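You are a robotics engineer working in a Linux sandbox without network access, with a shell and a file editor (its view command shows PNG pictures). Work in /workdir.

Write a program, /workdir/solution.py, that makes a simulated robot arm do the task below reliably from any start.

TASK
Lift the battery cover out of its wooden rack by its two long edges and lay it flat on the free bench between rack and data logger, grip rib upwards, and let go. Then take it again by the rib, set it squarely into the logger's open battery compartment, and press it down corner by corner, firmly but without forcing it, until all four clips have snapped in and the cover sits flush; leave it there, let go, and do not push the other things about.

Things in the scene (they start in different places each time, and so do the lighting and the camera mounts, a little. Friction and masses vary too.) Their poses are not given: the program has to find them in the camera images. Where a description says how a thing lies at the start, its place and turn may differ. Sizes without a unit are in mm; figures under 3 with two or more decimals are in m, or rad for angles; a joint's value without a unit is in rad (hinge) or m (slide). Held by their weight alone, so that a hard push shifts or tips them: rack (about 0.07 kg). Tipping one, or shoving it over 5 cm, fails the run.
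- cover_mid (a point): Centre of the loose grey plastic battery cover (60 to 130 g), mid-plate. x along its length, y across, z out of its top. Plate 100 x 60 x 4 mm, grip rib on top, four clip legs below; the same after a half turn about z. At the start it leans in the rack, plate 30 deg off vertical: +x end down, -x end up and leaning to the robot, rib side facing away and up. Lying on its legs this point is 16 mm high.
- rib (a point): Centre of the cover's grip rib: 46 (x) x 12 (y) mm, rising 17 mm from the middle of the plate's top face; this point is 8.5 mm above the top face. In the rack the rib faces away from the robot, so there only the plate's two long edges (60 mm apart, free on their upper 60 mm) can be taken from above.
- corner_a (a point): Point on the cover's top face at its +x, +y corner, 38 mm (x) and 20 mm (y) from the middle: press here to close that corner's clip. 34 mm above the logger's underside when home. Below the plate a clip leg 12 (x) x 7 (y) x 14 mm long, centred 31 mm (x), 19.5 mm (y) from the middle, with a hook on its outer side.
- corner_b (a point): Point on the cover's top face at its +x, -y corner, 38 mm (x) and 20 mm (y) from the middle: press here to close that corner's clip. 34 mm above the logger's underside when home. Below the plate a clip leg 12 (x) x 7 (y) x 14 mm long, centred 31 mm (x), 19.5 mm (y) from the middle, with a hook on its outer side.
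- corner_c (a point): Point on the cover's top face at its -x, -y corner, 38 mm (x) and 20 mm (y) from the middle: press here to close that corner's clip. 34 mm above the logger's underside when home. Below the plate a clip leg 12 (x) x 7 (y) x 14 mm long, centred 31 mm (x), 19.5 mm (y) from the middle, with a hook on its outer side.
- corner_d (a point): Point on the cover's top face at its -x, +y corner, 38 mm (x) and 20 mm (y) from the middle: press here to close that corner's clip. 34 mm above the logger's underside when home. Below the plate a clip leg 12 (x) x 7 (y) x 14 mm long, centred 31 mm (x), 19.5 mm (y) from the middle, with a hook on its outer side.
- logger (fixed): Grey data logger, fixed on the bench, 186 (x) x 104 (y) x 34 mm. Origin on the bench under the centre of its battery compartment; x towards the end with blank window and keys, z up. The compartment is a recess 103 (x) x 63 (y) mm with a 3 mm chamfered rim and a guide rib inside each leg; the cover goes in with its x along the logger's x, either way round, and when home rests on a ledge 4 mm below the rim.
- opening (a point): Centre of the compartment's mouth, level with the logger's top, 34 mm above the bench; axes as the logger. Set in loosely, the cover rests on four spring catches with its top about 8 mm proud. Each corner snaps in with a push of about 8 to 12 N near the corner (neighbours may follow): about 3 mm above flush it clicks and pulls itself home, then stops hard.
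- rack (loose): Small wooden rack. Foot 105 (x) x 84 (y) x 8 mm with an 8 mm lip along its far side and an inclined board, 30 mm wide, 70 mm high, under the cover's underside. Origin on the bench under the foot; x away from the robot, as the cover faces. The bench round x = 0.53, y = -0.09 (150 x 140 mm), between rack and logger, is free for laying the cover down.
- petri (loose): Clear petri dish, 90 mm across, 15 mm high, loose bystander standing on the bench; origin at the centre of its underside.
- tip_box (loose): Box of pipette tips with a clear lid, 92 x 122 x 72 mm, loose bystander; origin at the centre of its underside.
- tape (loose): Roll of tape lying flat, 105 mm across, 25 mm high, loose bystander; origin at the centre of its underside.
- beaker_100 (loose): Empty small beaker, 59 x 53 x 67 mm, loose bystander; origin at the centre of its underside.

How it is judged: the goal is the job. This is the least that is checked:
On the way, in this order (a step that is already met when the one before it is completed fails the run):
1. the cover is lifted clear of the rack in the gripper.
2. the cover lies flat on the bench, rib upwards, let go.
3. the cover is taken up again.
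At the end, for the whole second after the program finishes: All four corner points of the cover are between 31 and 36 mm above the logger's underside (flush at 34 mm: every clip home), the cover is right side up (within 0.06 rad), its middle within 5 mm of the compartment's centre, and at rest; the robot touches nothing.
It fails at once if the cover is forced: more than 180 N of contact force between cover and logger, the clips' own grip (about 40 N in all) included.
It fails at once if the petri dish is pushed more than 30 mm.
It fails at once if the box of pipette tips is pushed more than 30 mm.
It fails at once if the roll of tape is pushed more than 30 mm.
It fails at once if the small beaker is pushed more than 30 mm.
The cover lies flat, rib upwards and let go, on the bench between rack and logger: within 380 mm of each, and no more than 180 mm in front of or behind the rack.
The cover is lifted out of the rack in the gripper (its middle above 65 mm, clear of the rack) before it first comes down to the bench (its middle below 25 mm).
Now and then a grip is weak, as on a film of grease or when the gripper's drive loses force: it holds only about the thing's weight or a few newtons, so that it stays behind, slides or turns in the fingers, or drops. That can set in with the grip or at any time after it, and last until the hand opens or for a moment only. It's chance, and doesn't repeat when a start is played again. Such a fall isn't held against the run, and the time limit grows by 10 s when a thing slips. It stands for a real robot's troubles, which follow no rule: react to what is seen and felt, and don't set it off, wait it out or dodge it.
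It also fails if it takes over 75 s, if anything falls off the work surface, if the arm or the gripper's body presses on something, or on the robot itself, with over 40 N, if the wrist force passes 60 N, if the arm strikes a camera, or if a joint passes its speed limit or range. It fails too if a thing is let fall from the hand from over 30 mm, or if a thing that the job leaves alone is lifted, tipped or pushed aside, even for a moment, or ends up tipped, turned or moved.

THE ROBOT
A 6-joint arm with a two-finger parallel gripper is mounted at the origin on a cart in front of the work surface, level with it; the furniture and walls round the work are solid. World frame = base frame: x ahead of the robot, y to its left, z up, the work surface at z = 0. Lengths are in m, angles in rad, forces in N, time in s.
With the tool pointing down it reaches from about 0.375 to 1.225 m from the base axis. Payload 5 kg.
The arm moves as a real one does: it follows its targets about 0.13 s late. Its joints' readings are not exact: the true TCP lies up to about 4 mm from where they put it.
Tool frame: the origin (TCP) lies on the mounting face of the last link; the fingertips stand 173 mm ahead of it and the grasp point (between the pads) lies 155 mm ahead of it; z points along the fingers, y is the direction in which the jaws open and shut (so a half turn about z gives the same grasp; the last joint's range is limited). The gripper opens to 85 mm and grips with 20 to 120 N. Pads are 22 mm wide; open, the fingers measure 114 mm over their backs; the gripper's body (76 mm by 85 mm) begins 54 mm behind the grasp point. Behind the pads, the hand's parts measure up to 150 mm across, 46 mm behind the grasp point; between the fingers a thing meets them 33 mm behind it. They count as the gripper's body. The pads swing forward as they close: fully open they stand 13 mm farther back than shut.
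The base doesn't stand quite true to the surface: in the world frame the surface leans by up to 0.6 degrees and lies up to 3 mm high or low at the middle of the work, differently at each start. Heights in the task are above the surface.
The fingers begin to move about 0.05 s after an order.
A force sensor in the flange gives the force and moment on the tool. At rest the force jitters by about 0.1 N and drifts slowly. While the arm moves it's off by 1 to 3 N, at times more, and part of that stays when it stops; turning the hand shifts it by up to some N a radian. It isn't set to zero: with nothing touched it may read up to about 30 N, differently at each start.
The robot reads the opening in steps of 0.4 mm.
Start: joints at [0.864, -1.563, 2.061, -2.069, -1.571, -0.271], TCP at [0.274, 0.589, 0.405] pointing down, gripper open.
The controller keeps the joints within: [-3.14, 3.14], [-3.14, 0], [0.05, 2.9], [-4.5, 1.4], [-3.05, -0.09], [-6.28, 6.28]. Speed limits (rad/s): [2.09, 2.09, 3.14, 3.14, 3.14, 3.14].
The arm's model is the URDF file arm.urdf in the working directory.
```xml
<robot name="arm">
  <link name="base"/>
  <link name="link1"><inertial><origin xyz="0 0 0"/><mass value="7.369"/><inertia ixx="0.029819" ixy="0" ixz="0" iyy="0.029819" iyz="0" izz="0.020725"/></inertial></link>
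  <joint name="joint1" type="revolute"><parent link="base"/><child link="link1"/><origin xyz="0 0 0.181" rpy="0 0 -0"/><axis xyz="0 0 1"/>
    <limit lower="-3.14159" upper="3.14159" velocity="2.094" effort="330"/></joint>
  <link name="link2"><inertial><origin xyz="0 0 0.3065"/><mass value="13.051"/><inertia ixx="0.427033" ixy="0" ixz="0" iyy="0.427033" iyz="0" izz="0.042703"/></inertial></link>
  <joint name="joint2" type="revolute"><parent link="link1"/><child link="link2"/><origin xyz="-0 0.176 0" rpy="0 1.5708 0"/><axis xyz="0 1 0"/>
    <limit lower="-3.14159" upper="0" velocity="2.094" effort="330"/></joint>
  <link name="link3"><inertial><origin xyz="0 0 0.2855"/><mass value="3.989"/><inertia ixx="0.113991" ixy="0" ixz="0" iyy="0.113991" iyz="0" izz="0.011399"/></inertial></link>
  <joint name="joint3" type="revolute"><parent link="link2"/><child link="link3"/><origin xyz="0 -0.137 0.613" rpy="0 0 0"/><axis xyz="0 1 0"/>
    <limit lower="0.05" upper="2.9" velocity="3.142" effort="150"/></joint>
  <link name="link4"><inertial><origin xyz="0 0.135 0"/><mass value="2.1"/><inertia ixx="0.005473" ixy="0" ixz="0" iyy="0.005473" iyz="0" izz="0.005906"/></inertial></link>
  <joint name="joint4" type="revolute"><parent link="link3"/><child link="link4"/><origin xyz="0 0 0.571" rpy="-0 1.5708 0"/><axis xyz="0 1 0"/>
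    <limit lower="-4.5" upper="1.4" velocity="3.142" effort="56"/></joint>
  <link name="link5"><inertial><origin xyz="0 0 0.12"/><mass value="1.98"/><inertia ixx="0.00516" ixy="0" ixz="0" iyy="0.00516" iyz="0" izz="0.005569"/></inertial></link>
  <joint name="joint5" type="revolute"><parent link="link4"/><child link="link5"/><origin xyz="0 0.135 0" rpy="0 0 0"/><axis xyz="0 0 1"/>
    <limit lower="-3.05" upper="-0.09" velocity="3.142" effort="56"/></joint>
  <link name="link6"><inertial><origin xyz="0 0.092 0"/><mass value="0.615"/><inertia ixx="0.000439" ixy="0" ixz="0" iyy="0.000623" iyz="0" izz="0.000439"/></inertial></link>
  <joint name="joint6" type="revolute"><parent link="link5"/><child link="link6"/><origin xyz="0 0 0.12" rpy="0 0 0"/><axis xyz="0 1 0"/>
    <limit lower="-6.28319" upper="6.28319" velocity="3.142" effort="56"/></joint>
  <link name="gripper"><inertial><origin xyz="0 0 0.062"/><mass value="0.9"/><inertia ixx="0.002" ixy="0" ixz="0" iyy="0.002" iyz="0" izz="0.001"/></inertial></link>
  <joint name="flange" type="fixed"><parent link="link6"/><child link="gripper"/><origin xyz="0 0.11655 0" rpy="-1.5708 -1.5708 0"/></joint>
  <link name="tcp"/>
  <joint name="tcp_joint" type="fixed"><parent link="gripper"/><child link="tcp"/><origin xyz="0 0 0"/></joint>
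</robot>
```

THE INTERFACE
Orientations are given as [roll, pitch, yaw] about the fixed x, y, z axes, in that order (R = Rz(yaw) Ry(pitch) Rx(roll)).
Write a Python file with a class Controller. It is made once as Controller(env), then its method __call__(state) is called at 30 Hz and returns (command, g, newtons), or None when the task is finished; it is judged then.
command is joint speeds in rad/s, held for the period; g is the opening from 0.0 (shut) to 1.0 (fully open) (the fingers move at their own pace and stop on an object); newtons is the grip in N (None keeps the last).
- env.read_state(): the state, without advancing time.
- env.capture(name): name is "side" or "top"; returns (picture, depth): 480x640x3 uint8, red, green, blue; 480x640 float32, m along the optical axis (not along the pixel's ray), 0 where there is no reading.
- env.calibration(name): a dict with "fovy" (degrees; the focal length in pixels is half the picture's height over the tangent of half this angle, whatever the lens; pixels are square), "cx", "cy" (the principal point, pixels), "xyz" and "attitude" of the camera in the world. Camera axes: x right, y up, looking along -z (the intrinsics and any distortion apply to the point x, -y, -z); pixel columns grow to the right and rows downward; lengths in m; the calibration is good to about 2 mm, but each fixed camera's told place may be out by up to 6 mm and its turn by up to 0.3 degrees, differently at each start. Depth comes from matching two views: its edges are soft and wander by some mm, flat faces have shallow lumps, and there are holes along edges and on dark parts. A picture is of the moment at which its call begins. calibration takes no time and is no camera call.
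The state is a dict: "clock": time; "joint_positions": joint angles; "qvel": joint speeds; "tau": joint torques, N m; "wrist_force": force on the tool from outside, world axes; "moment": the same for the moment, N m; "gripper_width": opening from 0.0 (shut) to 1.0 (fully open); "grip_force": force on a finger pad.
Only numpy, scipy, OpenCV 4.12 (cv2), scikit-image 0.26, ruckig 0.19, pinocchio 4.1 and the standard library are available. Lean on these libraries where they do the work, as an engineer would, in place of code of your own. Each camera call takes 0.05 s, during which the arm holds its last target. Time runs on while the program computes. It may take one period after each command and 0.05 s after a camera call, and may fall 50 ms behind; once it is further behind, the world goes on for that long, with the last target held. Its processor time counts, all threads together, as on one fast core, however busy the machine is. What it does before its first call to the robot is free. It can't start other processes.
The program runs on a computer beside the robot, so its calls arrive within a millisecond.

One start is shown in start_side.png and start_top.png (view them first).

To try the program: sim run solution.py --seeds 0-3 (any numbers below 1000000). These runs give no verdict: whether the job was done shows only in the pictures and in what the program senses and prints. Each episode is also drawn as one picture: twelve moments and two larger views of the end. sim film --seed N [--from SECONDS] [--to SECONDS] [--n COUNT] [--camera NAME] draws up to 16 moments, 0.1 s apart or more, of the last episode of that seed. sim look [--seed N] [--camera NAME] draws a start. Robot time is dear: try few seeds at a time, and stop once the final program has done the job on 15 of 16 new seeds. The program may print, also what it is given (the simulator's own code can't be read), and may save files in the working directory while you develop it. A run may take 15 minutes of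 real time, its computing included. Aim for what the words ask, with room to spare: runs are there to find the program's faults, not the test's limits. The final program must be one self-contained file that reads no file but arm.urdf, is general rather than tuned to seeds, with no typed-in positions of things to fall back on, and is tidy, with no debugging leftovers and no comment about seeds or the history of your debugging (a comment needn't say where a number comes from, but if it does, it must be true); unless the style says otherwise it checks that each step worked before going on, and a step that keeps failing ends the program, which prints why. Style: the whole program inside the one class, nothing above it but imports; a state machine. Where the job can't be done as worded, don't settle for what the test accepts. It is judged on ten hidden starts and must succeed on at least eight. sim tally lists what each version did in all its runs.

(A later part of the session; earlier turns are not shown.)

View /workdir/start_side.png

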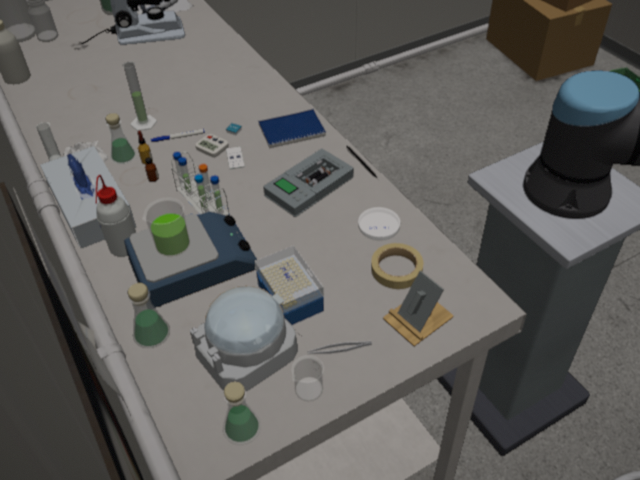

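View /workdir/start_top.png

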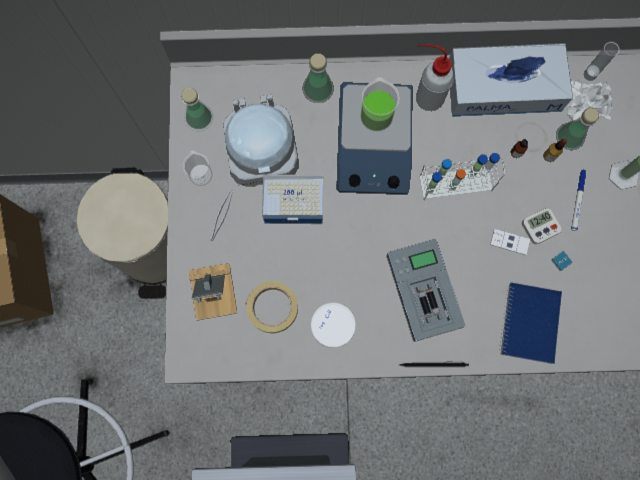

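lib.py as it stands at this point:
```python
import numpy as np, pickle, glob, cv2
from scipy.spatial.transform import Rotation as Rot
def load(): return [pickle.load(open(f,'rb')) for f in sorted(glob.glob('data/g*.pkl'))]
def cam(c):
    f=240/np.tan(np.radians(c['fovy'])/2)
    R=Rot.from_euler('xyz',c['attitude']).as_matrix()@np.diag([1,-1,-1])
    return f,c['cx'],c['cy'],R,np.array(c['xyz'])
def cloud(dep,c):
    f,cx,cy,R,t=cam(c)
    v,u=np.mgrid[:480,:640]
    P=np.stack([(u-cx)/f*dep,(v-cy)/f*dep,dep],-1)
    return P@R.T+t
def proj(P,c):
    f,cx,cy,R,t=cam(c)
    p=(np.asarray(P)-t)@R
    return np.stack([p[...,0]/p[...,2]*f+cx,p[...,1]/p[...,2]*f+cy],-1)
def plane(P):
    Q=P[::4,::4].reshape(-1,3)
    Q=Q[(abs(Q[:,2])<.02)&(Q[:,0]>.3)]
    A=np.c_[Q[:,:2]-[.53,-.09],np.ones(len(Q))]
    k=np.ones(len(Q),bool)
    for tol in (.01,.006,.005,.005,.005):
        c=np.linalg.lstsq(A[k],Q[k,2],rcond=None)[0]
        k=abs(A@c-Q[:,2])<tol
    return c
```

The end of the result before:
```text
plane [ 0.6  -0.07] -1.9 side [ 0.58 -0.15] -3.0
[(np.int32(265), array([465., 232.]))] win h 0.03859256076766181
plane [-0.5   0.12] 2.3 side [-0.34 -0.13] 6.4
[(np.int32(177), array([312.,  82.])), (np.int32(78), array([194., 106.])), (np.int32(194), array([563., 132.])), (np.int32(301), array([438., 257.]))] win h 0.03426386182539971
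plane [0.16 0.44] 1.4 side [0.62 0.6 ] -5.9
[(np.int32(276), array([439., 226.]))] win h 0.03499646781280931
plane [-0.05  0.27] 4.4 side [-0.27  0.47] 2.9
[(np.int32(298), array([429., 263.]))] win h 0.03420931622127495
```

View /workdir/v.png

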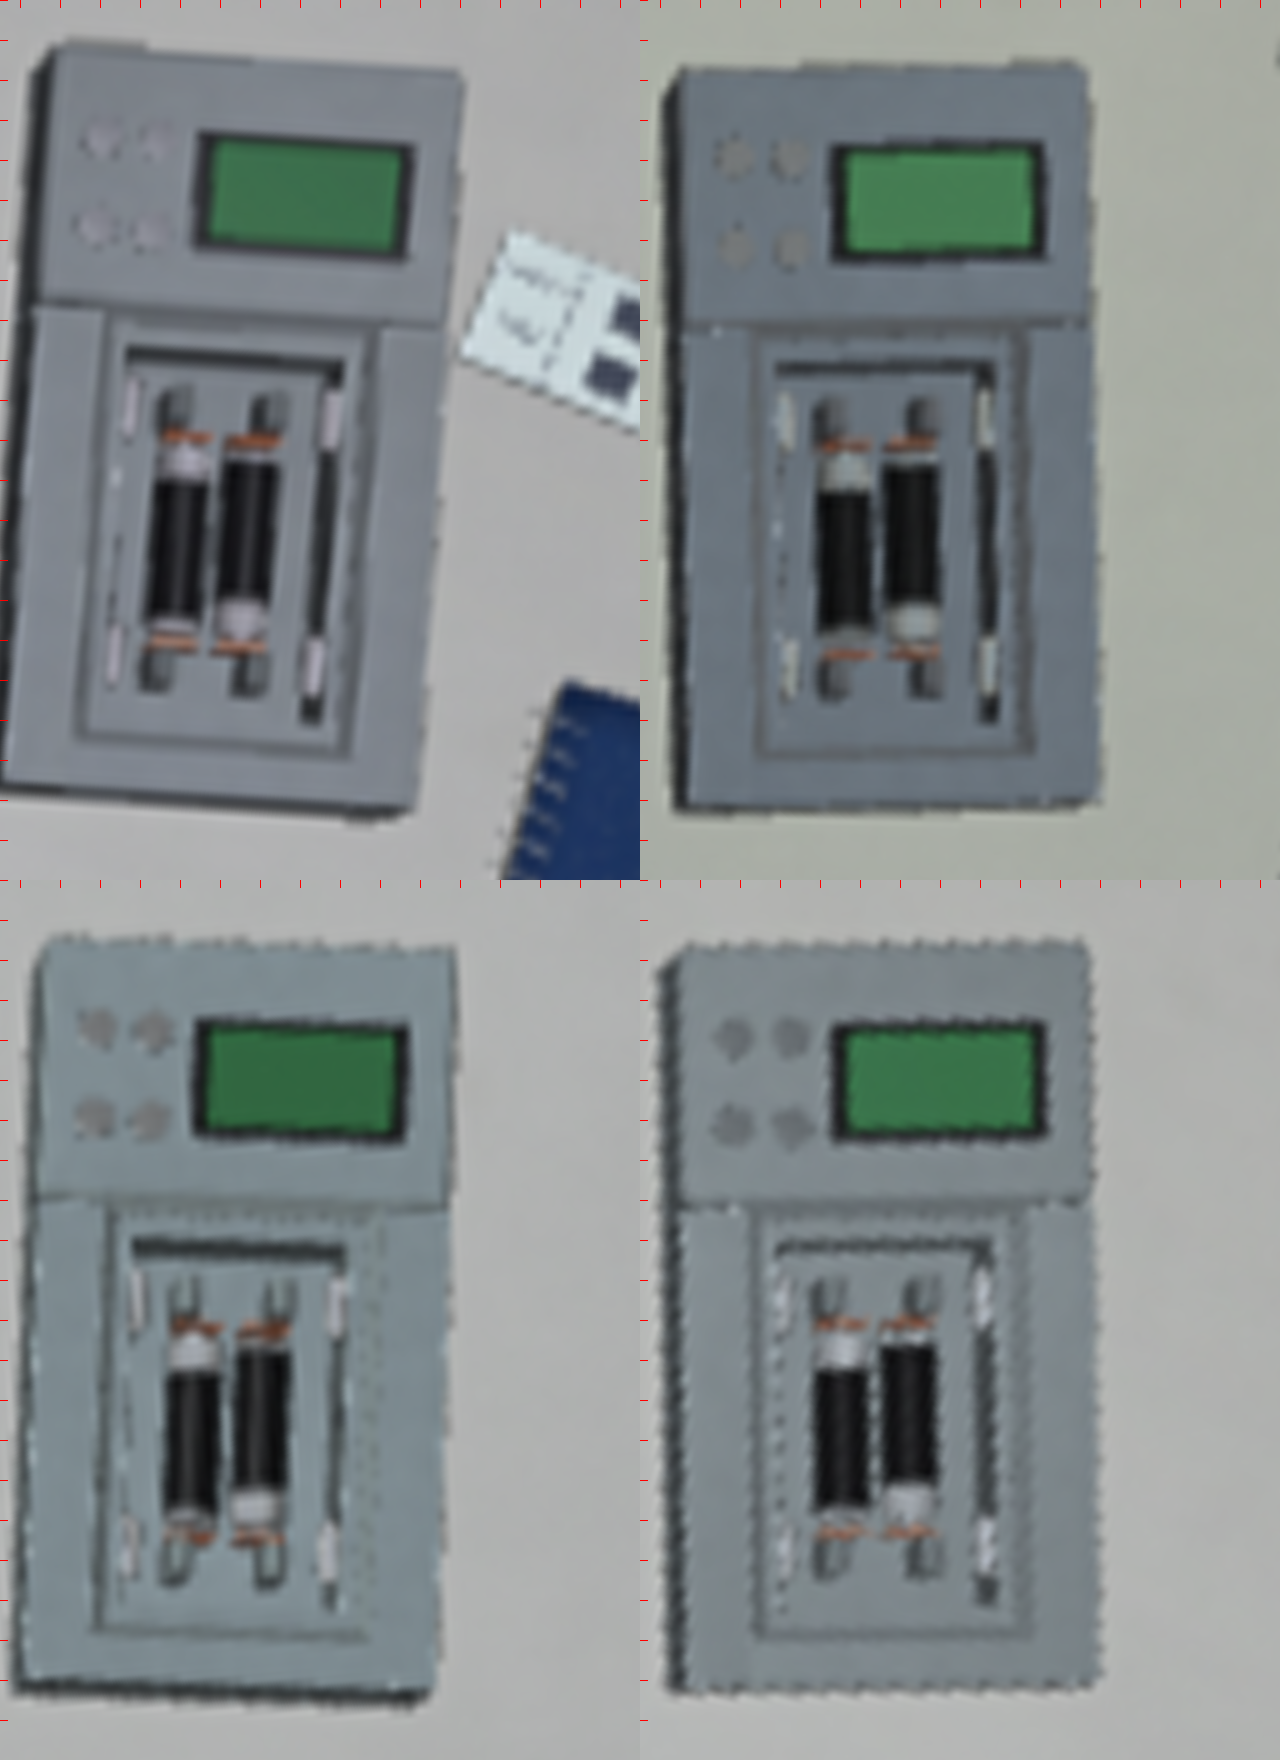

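```bash
cd /workdir; cat > proto.py <<'E'
import itertools
import cv2
import numpy as np
import pinocchio as pin
from ruckig import InputParameter, Ruckig, Trajectory
from scipy.optimize import least_squares
from scipy.spatial.transform import Rotation


class Controller:
    DT = 1 / 30
    COVER = np.array([[0, 0, 10.5, 46, 12, 17], [0, 0, 0, 100, 60, 4]]
                     + [[x, y, -9, 12, 7, 14] for x in (-31, 31) for y in (-19.5, 19.5)]) / 1000
    LOGGER = np.array([[25.5, 0, 17, 186, 104, 34]]) / 1000
    WINDOW = np.array([0.0845, -0.012, 0.034])
    FREE_BENCH = np.array([0.53, -0.09])

    def __init__(self, env):
        cv2.setNumThreads(1)
        self.env = env
        self.model = pin.buildModelFromUrdf("arm.urdf")
        self.data = self.model.createData()
        self.tcp = self.model.getFrameId("tcp")
        cal = env.calibration("top")
        self.focal = 240 / np.tan(np.radians(cal["fovy"]) / 2)
        self.centre = np.array([cal["cx"], cal["cy"]])
        self.cam = pin.SE3(pin.rpy.rpyToMatrix(*cal["attitude"]) @ np.diag([1., -1, -1]), np.array(cal["xyz"], float))
        v, u = np.mgrid[:480, :640]
        self.rays = np.dstack([(u - cal["cx"]) / self.focal, (v - cal["cy"]) / self.focal, np.ones(u.shape)])
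        self.bench = pin.SE3.Identity()
        self.run = None

    @staticmethod
    def pose(xyz=(0, 0, 0), roll=0., pitch=0., yaw=0.):
        return pin.SE3(pin.rpy.rpyToMatrix(roll, pitch, yaw), np.array(xyz, float))

    @staticmethod
    def apply(pose, points):
        return points @ pose.rotation.T + pose.translation

    def project(self, points):
        p = self.apply(self.cam.inverse(), points)
        return p[..., :2] / p[..., 2:] * self.focal + self.centre

    def snapshot(self, frames=3):
        shots = [self.env.capture("top") for _ in range(frames)]
        self.shots = shots
        self.rgb = np.mean([s[0] for s in shots], axis=0, dtype=np.float32)
        depths = np.array([s[1] for s in shots])
        self.depth = depths.sum(0) / np.maximum((depths > 0).sum(0), 1)
        self.cloud = self.apply(self.cam, self.rays * self.depth[..., None])
        red, blue = self.rgb[..., 0], self.rgb[..., 2]
        self.shade = red + 2 * np.maximum(red - blue - 15, 0)

    def level_bench(self):
        p = self.cloud[::4, ::4].reshape(-1, 3)
        p = p[(abs(p[:, 2]) < 0.02) & (p[:, 0] > 0.3)]
        a = np.c_[p[:, :2] - self.FREE_BENCH, np.ones(len(p))]
        keep = np.ones(len(p), bool)
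        for tol in (0.01, 0.006, 0.005, 0.005, 0.005):
            c = np.linalg.lstsq(a[keep], p[keep, 2], rcond=None)[0]
            keep = abs(a @ c - p[:, 2]) < tol
        mid = self.pose([*self.FREE_BENCH, 0])
        self.bench = mid * self.pose([0, 0, c[2]], roll=c[1], pitch=-c[0]) * mid.inverse()
        self.cam = self.bench.inverse() * self.cam
        self.cloud = self.apply(self.bench.inverse(), self.cloud)

    def render(self, boxes, pose, origin, size, zoom=4):
        eye = pose.actInv(self.cam.translation)
        boxes = boxes[np.argsort(boxes[:, 2] * np.sign(eye[2]), kind="stable")]
        quad = np.array([[1, -1, -1], [1, 1, -1], [1, 1, 1], [1, -1, 1]])
        faces = np.array([np.roll(quad, k, axis=1) for k in range(3)])
        half = boxes[:, 3:] / 2 * np.sign(eye - boxes[:, :3])
        corners = boxes[:, None, None, :3] + faces * half[:, None, None]
        px = (self.project(self.apply(pose, corners)) - origin + 0.5) * zoom - 0.5
        canvas = np.zeros((size * zoom, size * zoom, 3), np.uint8)
        for box in np.round(px * 16).astype(np.int32):
            for face, colour in zip(box, ((255, 0, 0), (0, 255, 0), (0, 0, 255))):
                cv2.fillConvexPoly(canvas, face, colour, shift=4)
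        small = cv2.resize(canvas, (size, size), interpolation=cv2.INTER_AREA)
        return cv2.GaussianBlur(small.astype(np.float32) / 255, (0, 0), 0.6)

    def fit(self, boxes, start, image, background, free, size, outline=False, iters=8):
        origin = np.round(self.project(self.apply(start, boxes[0, :3]))).astype(int) - size // 2
        crop = lambda im: cv2.getRectSubPix(im.astype(np.float32), (size, size), tuple(origin + (size - 1) / 2))
        seen, behind = crop(image), crop(background)
        mask = (self.render(boxes, start, origin, size).sum(2) > 0.5).astype(np.uint8)
        k = np.ones((11, 11), np.uint8)
        use = cv2.dilate(mask, k) > 0
        if outline:
            use &= cv2.erode(mask, k) == 0
        unit = np.array([1e-3] * 3 + [0.015] * 3)

        def moved(x):
            d = np.zeros(6)
            d[free] = x
            d *= unit
            return pin.SE3(pin.exp3(np.array([0, 0, d[5]])) @ start.rotation @ pin.exp3(np.array([d[3], d[4], 0])), start.translation + d[:3])

        def residual(x):
            a = self.render(boxes, moved(x), origin, size)[use]
            b = seen[use] - behind[use] * (1 - a.sum(1))
            self.tones = np.linalg.solve(a.T @ a + 1e-2 * np.eye(3), a.T @ b)
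            return a @ self.tones - b

        def jac(x):
            return np.array([residual(x + e) - residual(x - e) for e in np.eye(len(x)) * 0.5]).T

        r = least_squares(residual, np.zeros(len(free)), jac, loss="soft_l1", f_scale=10, max_nfev=iters, xtol=1e-2, ftol=1e-3, x_scale=5.)
        full = np.zeros((size, size)); full[use] = residual(r.x)
        self.dbg = (seen, self.render(boxes, moved(r.x), origin, size), full)
        return moved(r.x), np.sqrt(np.mean(r.fun ** 2))

    def blobs(self, mask, least):
        n, labels, stats, _ = cv2.connectedComponentsWithStats(mask.astype(np.uint8))
        return [labels == i for i in range(1, n) if stats[i, 4] >= least]

    def on_level(self, mask, z):
        rays = self.rays[mask] @ self.cam.rotation.T
        return self.cam.translation + rays * (z - self.cam.translation[2]) / rays[:, 2:]

    def bench_tone(self, at):
        near = (np.linalg.norm(self.cloud[..., :2] - at[:2], axis=2) < 0.13) & (abs(self.cloud[..., 2]) < 0.004)
        return np.median(self.shade[near])

    def find_logger(self):
        r, g, b = self.rgb.transpose(2, 0, 1)
        h = self.cloud[..., 2]
        best = None
        slab = abs(h - 0.034) < 0.012
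        for blob in self.blobs((g > 1.25 * r) & (g > 1.2 * b) & (h > 0.015) & (h < 0.055), 120):
            p = self.on_level(blob, 0.034)
            (x, y), dims, _ = cv2.minAreaRect(p[:, :2].astype(np.float32))
            if abs(min(dims) - 0.024) > 0.008 or abs(max(dims) - 0.045) > 0.01:
                continue
            axis = np.linalg.eigh(np.cov(p[:, :2].T))[1][:, 0]
            for s in (1, -1):
                guess = self.pose(p.mean(0), yaw=np.arctan2(s * axis[1], s * axis[0])) * self.pose(-self.WINDOW)
                bg = np.full(h.shape, self.bench_tone(guess.translation))
                guess, err = self.fit(self.LOGGER, guess, self.shade, bg, [0, 1, 5], 124, True)
                if best is None or err < best[1]:
                    best = guess, err, bg
        return self.fit(self.LOGGER, best[0], self.shade, best[2], [0, 1, 5], 124, True)

    def find_rack(self):
        r, g, b = self.rgb.transpose(2, 0, 1)
        h = self.cloud[..., 2]
        wood = (r > 1.3 * b) & (r > 1.05 * g) & (h > -0.01) & (h < 0.06)
        best = None
        for blob in self.blobs(cv2.morphologyEx(wood.astype(np.uint8), cv2.MORPH_CLOSE, np.ones((3, 3))), 500):
            rect = cv2.minAreaRect(self.on_level(blob, 0.008)[:, :2].astype(np.float32))
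            err = np.abs(np.sort(rect[1]) - [0.084, 0.105]).sum()
            if best is None or err < best[0]:
                best = err, rect
        (x, y), (a, b), ang = best[1]
        yaw = np.radians(ang + (90 if a < b else 0))
        return self.pose([x, y, 0], yaw=(yaw + np.pi / 2) % np.pi - np.pi / 2), best[0]
E
cat > t1.py <<'E'
from lib import *
import time, pinocchio as pin
from proto import Controller
class Env:
    def __init__(s,d): s.d=d; s.i=0
    def calibration(s,n): return s.d[n+'_cal']
    def capture(s,n): s.i+=1; return s.d[n][s.i%4]
def show(c):
    s,r,f=c.dbg
    return np.hstack([cv2.resize(x,(300,300),interpolation=cv2.INTER_NEAREST) for x in (np.dstack([s]*3),r*255,np.dstack([128+2*f]*3))]).clip(0,255).astype(np.uint8)
def fmt(p): return np.r_[p.translation*1e3,np.degrees(pin.rpy.matrixToRpy(p.rotation))].round(1)
np.set_printoptions(suppress=True,linewidth=200)
rows=[]
for d in load():
    c=Controller(Env(d)); t=time.process_time(); c.snapshot(); c.level_bench(); t1=time.process_time()
    L,e=c.find_logger(); a=show(c); t2=time.process_time()
    K,e2=c.find_rack()
    tone=c.bench_tone(K.translation)
    g=K*c.pose([0.005,0,.0523],pitch=np.pi/3)
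    C,e3=c.fit(c.COVER,g,np.minimum(c.shade,tone),np.full((480,640),tone),[0,1,5],80)
    b=show(c)
    C2,e4=c.fit(c.COVER,C,np.minimum(c.shade,tone),np.full((480,640),tone),[0,1,4,5],80)
    print(fmt(L),e,fmt(K),e2,'\n  ',fmt(K.inverse()*C),e3,fmt(K.inverse()*C2),e4,c.tones,tone,t1-t,t2-t1,time.process_time()-t2)
    rows.append(np.hstack([a,b]))
cv2.imwrite('v.png',np.vstack(rows))
E
OMP_NUM_THREADS=1 python3 t1.py
```

View /workdir/v.png

```text
[ 527.7 -402.2   -0.     0.    -0.     0.5] 9.324294634654459 [513.2  24.5   0.    0.   -0.    2.5] 0.0019332289099693312 
   [ 3.2  0.3 52.3 -0.  60.   0.9] 15.504604793446019 [ 3.2  0.4 52.3 -0.  60.9  0.5] 15.097627237859667 [102.59755824  65.58182231  76.04184622] 182.66667 0.037040195 0.10518256100000001 0.045594986999999976
[ 448.2 -345.4    0.     0.    -0.     1.2] 10.189053885481114 [474.9 136.7   0.    0.   -0.   12.9] 0.0006602823138237013 
   [ 3.1 -0.4 52.3  0.  60.   1. ] 14.449355033796223 [ 3.1 -0.5 52.3 -0.  60.9  1. ] 13.91686776824762 [92.52738362 71.6668909  76.3263115 ] 170.0 0.011383674000000066 0.08037592100000002 0.05567513099999999
[ 535.4 -338.8    0.     0.     0.    -8.1] 7.36139116255792 [556.3  65.5   0.    0.    0.   -7.5] 0.0012913740277290253 
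   [ 2.8 -0.8 52.3  0.  60.   0.8] 16.403010935211142 [ 3.  -0.8 52.3  0.  60.5  1.3] 16.153939223797387 [105.68788556  52.10681625  69.99509371] 177.33333 0.018218917 0.10725129199999994 0.048357218000000035
[ 474.6 -332.1    0.     0.    -0.    14.5] 7.26083832545669 [471.9 131.6   0.    0.   -0.    1.4] 0.0014773576855659498 
   [ 1.9 -0.8 52.3  0.  60.  -0.2] 15.087714231155545 [ 2.2 -1.  52.3  0.  60.  -0.2] 14.813671898509027 [94.09200066 58.5763137  73.1178886 ] 186.33333 0.015177925999999897 0.09663234700000001 0.046644868000000006
```

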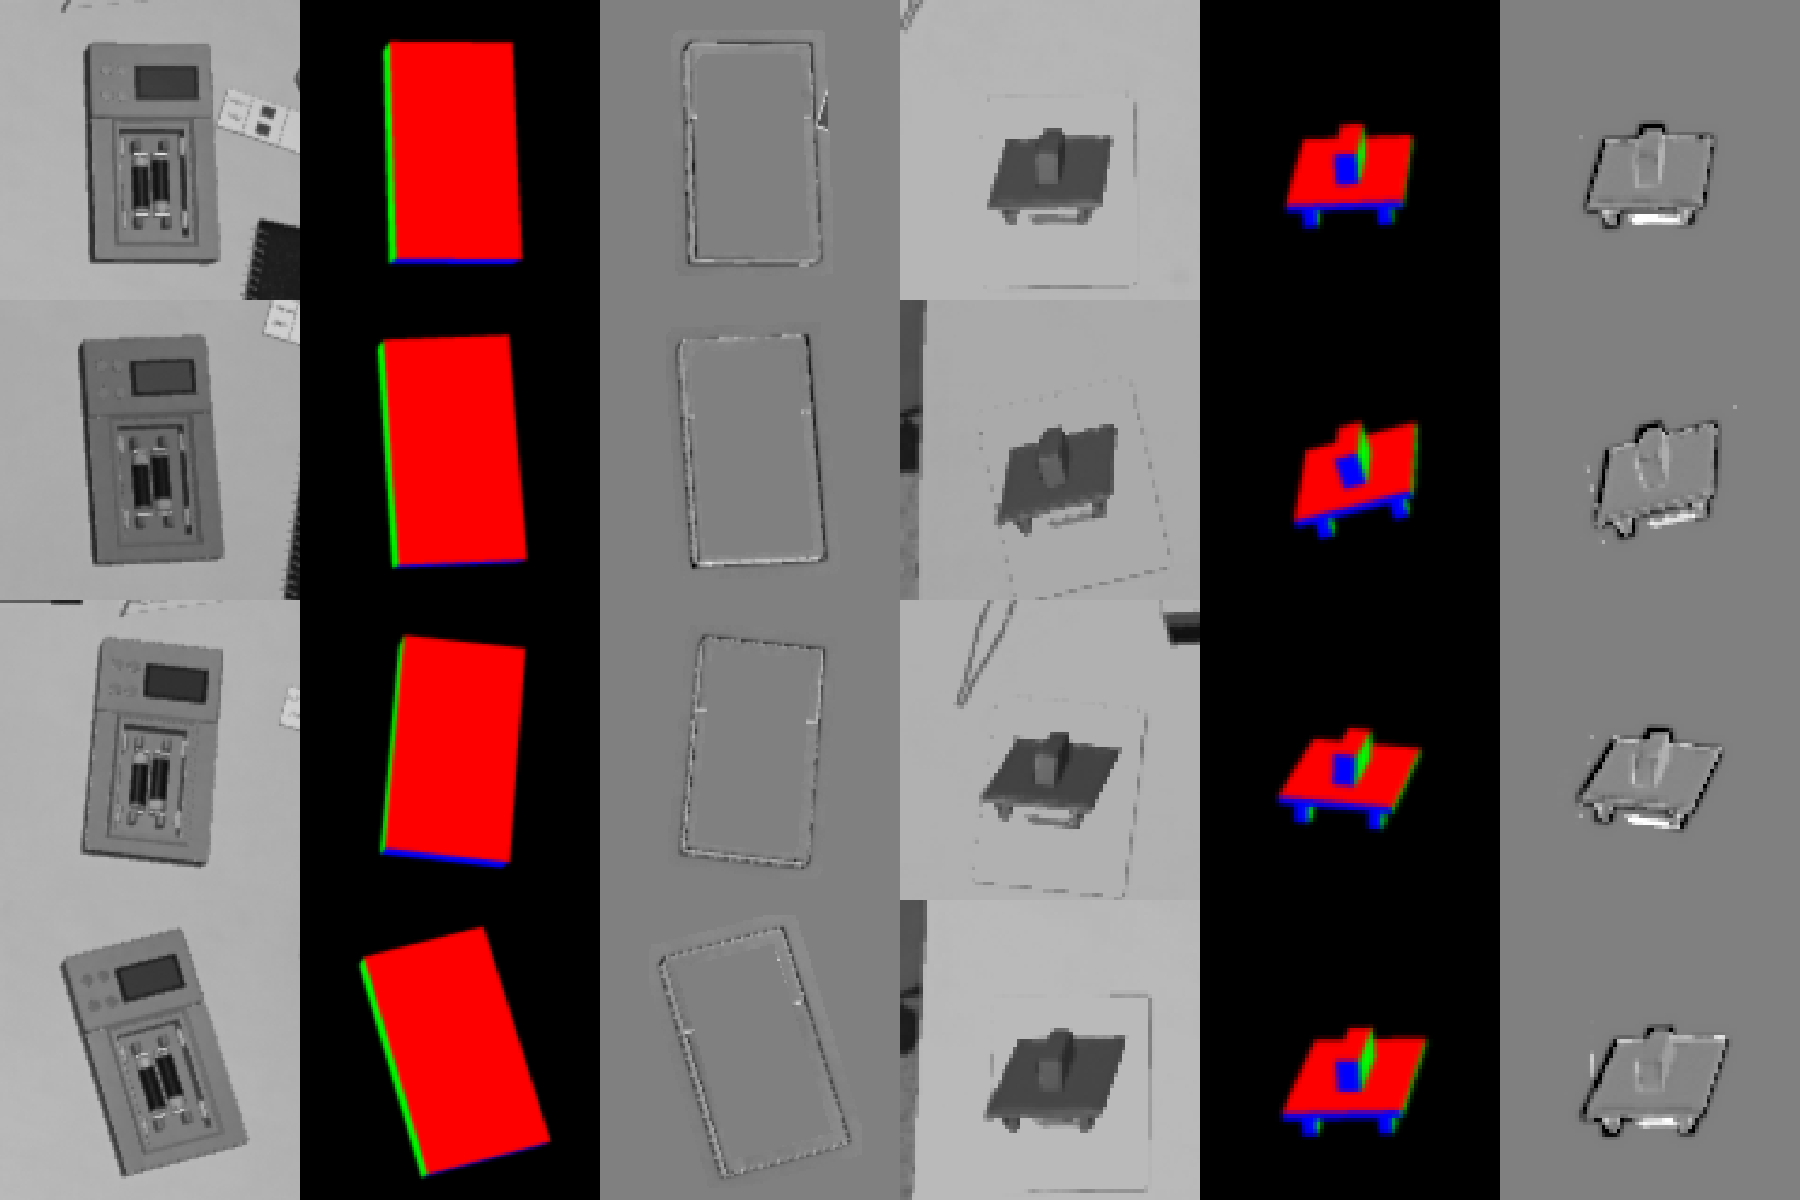

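```bash
cd /workdir; cat > exp1.py <<'E'
import sys, time, pickle
sys.path.insert(0,'/workdir')
import numpy as np, cv2, pinocchio as pin
from ruckig import InputParameter, Ruckig, Trajectory
import proto
np.set_printoptions(suppress=True,linewidth=200,precision=2)
def fmt(p): return np.r_[p.translation*1e3,np.degrees(pin.rpy.matrixToRpy(p.rotation))].round(1)
class Controller(proto.Controller):
    def __call__(s, st):
        s.st=st
        if s.run is None:
            s.q=np.array(st['joint_positions']); s.g=1.; s.n=40.; s.log=[]; s.pics=[]; s.tag='';s.run=s.main()
        try: q=next(s.run)
        except StopIteration:
            pickle.dump(dict(log=s.log,pics=s.pics,cal=s.env.calibration('top'),cals=s.env.calibration('side'),bench=s.bench.homogeneous),open('/workdir/data/e%d.pkl'%time.time_ns(),'wb')); return None
        s.log.append((s.tag,st,s.fk(s.q).homogeneous,s.fk(st['joint_positions']).homogeneous))
        v=(q-s.q)*30; s.q=q
        return v,s.g,s.n
    def fk(s,q):
        pin.framesForwardKinematics(s.model,s.data,np.asarray(q))
        return s.bench.inverse()*s.data.oMf[s.tcp]*s.pose([0,0,.155])
    def ik(s,T,q):
        goal=s.bench*T*s.pose([0,0,-.155]); q=q.copy()
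        for _ in range(20):
            J=pin.computeFrameJacobian(s.model,s.data,q,s.tcp)
            pin.framesForwardKinematics(s.model,s.data,q)
            e=pin.log6(s.data.oMf[s.tcp].actInv(goal)).vector
            if np.linalg.norm(e)<1e-6: break
            q+=np.linalg.solve(J,e)
        return q
    def hold(s,t):
        for _ in range(round(t*30)): yield s.q
    def move(s,T,v=.35,stop=None):
        A=s.fk(s.q); d=T.translation-A.translation; w=pin.log3(T.rotation@A.rotation.T)
        L=max(np.linalg.norm(d),.3*np.linalg.norm(w),1e-5)
        i=InputParameter(1); i.target_position=[L]; i.max_velocity=[v]; i.max_acceleration=[.8]; i.max_jerk=[5.]
        tr=Trajectory(1); Ruckig(1).calculate(i,tr)
        for t in np.arange(1/30,tr.duration+1/30,1/30):
            if stop and stop(): return True
            u=tr.at_time(min(t,tr.duration))[0][0]/L
            yield s.ik(pin.SE3(pin.exp3(w*u)@A.rotation,A.translation+d*u),s.q)
        return False
    def pic(s,name):
        s.pics.append((name,s.env.capture('top'),s.env.capture('side'),s.fk(s.st['joint_positions']).homogeneous,s.st))
    def here(s): return s.fk(s.st['joint_positions'])
    def touch(s,dist,F,v=.012):
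        yield from s.hold(.3)
        f0=s.st['wrist_force'].copy()
        hit=yield from s.move(s.pose([0,0,-dist])*s.fk(s.q),v,lambda: s.st['wrist_force'][2]-f0[2]>F)
        print(s.tag,'hit',hit,fmt(s.here()),s.st['wrist_force']-f0)
        yield from s.hold(.4)
        print(s.tag,'after',fmt(s.here()),fmt(s.fk(s.q)),s.st['wrist_force']-f0, s.st['clock'])
    def main(s):
        s.snapshot(); s.level_bench(); s.pic('start')
        L,e=s.find_logger(); K,_=s.find_rack(); tone=s.bench_tone(K.translation); bg=s.shade.copy()
        C,e3=s.fit(s.COVER,K*s.pose([0.003,0,.0523],pitch=np.pi/3),np.minimum(s.shade,tone),np.full((480,640),tone),[0,1,5],80)
        print('L',fmt(L),'C',fmt(C),'tool',fmt(s.here()))
        down=s.pose(roll=np.pi) if s.here().rotation[0,0]>0 else s.pose(pitch=np.pi)
        G=s.pose([-.007,0,.004],pitch=-np.radians(35))*down
        up=lambda z:s.pose([0,0,z])
        s.tag='approach'
        yield from s.move(C*G*s.pose([0,0,-.08]),.5); yield from s.hold(.4); s.pic('pre')
        yield from s.move(C*G,.1); yield from s.hold(.3); s.pic('at')
        s.tag='close'; s.g=0; yield from s.hold(1.); s.pic('closed'); print('w',s.st['gripper_width']*85,s.st['grip_force'])
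        s.tag='lift'
        yield from s.move(up(.055)*C*G,.1); yield from s.hold(.3); s.pic('lifted')
        yaw=pin.rpy.matrixToRpy(L.rotation)[2]
        B=s.pose([.53,-.09,.016],yaw=yaw)
        s.tag='carry'
        yield from s.move(up(.09)*B*G,.25); yield from s.move(up(.015)*B*G,.15); yield from s.hold(.2); s.pic('low')
        s.tag='lay'
        yield from s.touch(.03,5)
        laid=s.here()*G.inverse(); print('laid',fmt(laid))
        s.tag='open'; s.g=1; yield from s.hold(.7)
        yield from s.move(s.fk(s.q)*s.pose([0,0,-.08]),.25); yield from s.hold(.3); s.pic('back')
        yield from s.move(s.pose([.45,.15,.2])*down); yield from s.hold(.3); s.pic('away')
        s.snapshot()
        C,e=s.fit(s.COVER,B,s.shade,bg,[0,1,5],80,iters=15); C,e=s.fit(s.COVER,C,s.shade,bg,[0,1,5],80); print('C',fmt(C),e,s.tones)
        dy=(C.inverse()*laid).translation[1]; off=s.pose(C.rotation[:,1]*dy+[0,0,laid.translation[2]-.016])
        off.translation[2]=0
        G=s.pose([0,0,.002+.004+.018])*down
        s.tag='rib'; s.g=.45
        yield from s.move(up(.05)*off*C*G); yield from s.hold(.3); s.pic('prerib')
        yield from s.touch(0,99)
        yield from s.move(up(.012)*off*C*G,.1)
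        yield from s.touch(.025,5)
        zt=s.here().translation[2]
        T=off*C*G; T.translation[2]=zt+.005
        yield from s.move(T)
        s.g=0; yield from s.hold(.8); print('w',s.st['gripper_width']*85,s.st['grip_force']); s.pic('ribheld')
        G=(off*C).inverse()*T
        H=off*L*up(.040)
        s.tag='carry2'
        yield from s.move(up(.05)*T,.15); yield from s.move(up(.026)*H*G,.25); yield from s.hold(.3); s.pic('over')
        s.tag='set'
        yield from s.move(up(.015)*H*G,.05)
        yield from s.touch(.025,6)
        print('set',fmt(H.inverse()*s.here()*G.inverse())); s.pic('set')
        s.g=.45; yield from s.hold(.6)
        yield from s.move(up(.06)*s.fk(s.q),.2)
        s.g=0
        yield from s.move(s.pose([.45,-.05,.2])*down); yield from s.hold(.3); s.pic('away2')
        s.snapshot()
        C,e=s.fit(s.COVER,L*up(.04),s.shade,bg,[0,1,5],80,iters=15); print('C in L',fmt(L.inverse()*C),e,s.tones)
        dz=T.translation[2]-.005-.018-.018+.002
        print('dz',dz)
        for k,(x,y) in enumerate([(38,20),(-38,-20),(38,-20),(-38,20)]):
            s.tag='press%d'%k
            P=off*L*s.pose([x/1e3,y/1e3,.034+.018+dz])*down
            yield from s.move(up(.04)*P); yield from s.move(up(.014)*P,.15)
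            yield from s.touch(.022,20,.01)
            yield from s.move(up(.04)*P)
        yield from s.move(s.pose([.45,-.05,.2])*down); yield from s.hold(.3); s.pic('end')
        s.snapshot()
        C,e=s.fit(s.COVER,L*up(.032),s.shade,bg,[0,1,5],80,iters=15); print('C in L',fmt(L.inverse()*C),e,s.tones)
E
sim run exp1.py --seeds 0; ls pics data
```

```text
seed 0: ran (55.14 s, 0.14 s of it while the program computed)
  peaks (forces smoothed over 0.04 s; joint_speed as a share of its limit): {'wrist_N': 56.99, 'joint_speed': 0.56}
  printed:
    L [ 474.5 -332.     0.     0.    -0.    14.5] C [474.2 130.7  52.3  -0.   60.    1.9] tool [274.1 590.4 241.8 179.8   0.2  65. ]
    w 58.300644028103044 41.49262726306915
    lay hit True [523.3 -91.8  22.7 180.  -35.   14.5] [-1.9   1.09 10.69]
    lay after [524.1 -92.2  22.3 179.8 -35.2  14.6] [ 523.2  -91.7   21.2 -180.   -35.    14.5] [-5.56  2.28 28.39] 11.35
    laid [530.9 -90.4  18.3  -0.1  -0.2  14.5]
    C [531.7 -91.7  16.    0.   -0.   14.1] 10.97031157959171 [ 71.75  36.37 118.46]
    rib hit False [531.4 -90.3  90.  180.   -0.   14.1] [-0.23 -0.12  0.26]
    rib after [ 531.4  -90.3   90.  -180.    -0.    14.1] [ 531.4  -90.3   90.  -180.     0.    14.1] [0.05 0.28 0.04] 17.8
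    rib hit True [531.5 -90.4  34.9 180.   -0.   14.1] [-3.99  0.9  18.24]
    rib after [532.7 -91.   34.7 179.9  -0.1  14.1] [ 531.4  -90.3   33.4 -180.    -0.    14.1] [-7.24  2.51 35.32] 20.7667
    w 12.013466042154567 2.729637064039707
    set hit False [ 474.2 -330.5   54.4 -180.     0.    14.5] [0.23 0.01 0.57]
    set after [ 474.2 -330.6   53.7  180.    -0.    14.5] [ 474.2 -330.6   53.7  180.    -0.    14.5] [-0.33 -0.12  0.66] 27.9333
    set [  0.  -0. -10.  -0.  -0.  -0.]
    C in L [ 0.6 -3.1 40.   0.  -0.   0.4] 29.579233223350766 [288.08  41.6  115.  ]
    dz 0.0007355191463376595
    press0 hit True [ 506.1 -301.9   48.   180.    -0.    14.5] [-9.94  7.7  26.51]
    press0 after [ 506.3 -302.1   47.7  179.9   -0.    14.5] [ 506.  -301.7   46.5 -180.    -0.    14.5] [-20.81  16.08  50.76] 36.1167
    press1 hit True [ 442.7 -360.    46.3  179.9   -0.    14.5] [-5.46  3.43 20.79]
    press1 after [ 442.9 -360.5   45.9  179.8   -0.    14.5] [ 442.4 -359.4   44.7  180.    -0.    14.5] [-9.5   6.41 31.57] 41.1833
    press2 hit True [ 516.1 -340.6   48.1  180.    -0.    14.5] [-9.55  7.9  26.55]
    press2 after [ 516.3 -340.8   47.8  179.9   -0.    14.5] [ 516.  -340.4   46.5 -180.    -0.    14.5] [-19.03  16.1   48.26] 46.0167
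    press3 hit True [ 432.7 -321.3   46.3  179.9   -0.    14.5] [-4.75  2.87 22.47]
    press3 after [ 433.  -321.8   46.   179.8   -0.    14.5] [ 432.4 -320.7   44.7  180.    -0.    14.5] [-10.07   6.06  36.01] 51.0833
    C in L [ 1.3 -6.3 32.   0.   0.  -0.8] 29.6718008507922 [281.88  46.19 114.43]
seed 0 drawn, picture: /workdir/pics/film_5_0.png
1 run
data:
e1799214409660147213.pkl
g1799214011722264916.pkl
g1799214012005769148.pkl
g1799214012055047434.pkl
g1799214012057175405.pkl

pics:
film_5_0.png
```

View /workdir/pics/film_5_0.png

```bash
cd /workdir; cat > v4.py <<'E'
from lib import *
import sys
d=pickle.load(open(sorted(glob.glob('data/e*.pkl'))[-1],'rb'))
T=[];S=[]
for n,t,s,P,st in d['pics']:
    a=t[0][160:440,130:550,::-1].copy(); cv2.putText(a,n,(5,20),0,.7,(0,0,255),2); T.append(a)
    a=s[0][80:360,180:600,::-1].copy(); cv2.putText(a,n,(5,20),0,.7,(0,0,255),2); S.append(a)
for L,f in ((T,'v.png'),(S,'v2.png')):
    while len(L)%4: L.append(L[0]*0)
    cv2.imwrite(f,np.vstack([np.hstack(L[i:i+4]) for i in range(0,len(L),4)]))
E
python3 v4.py
```

View /workdir/v.png

View /workdir/v2.png

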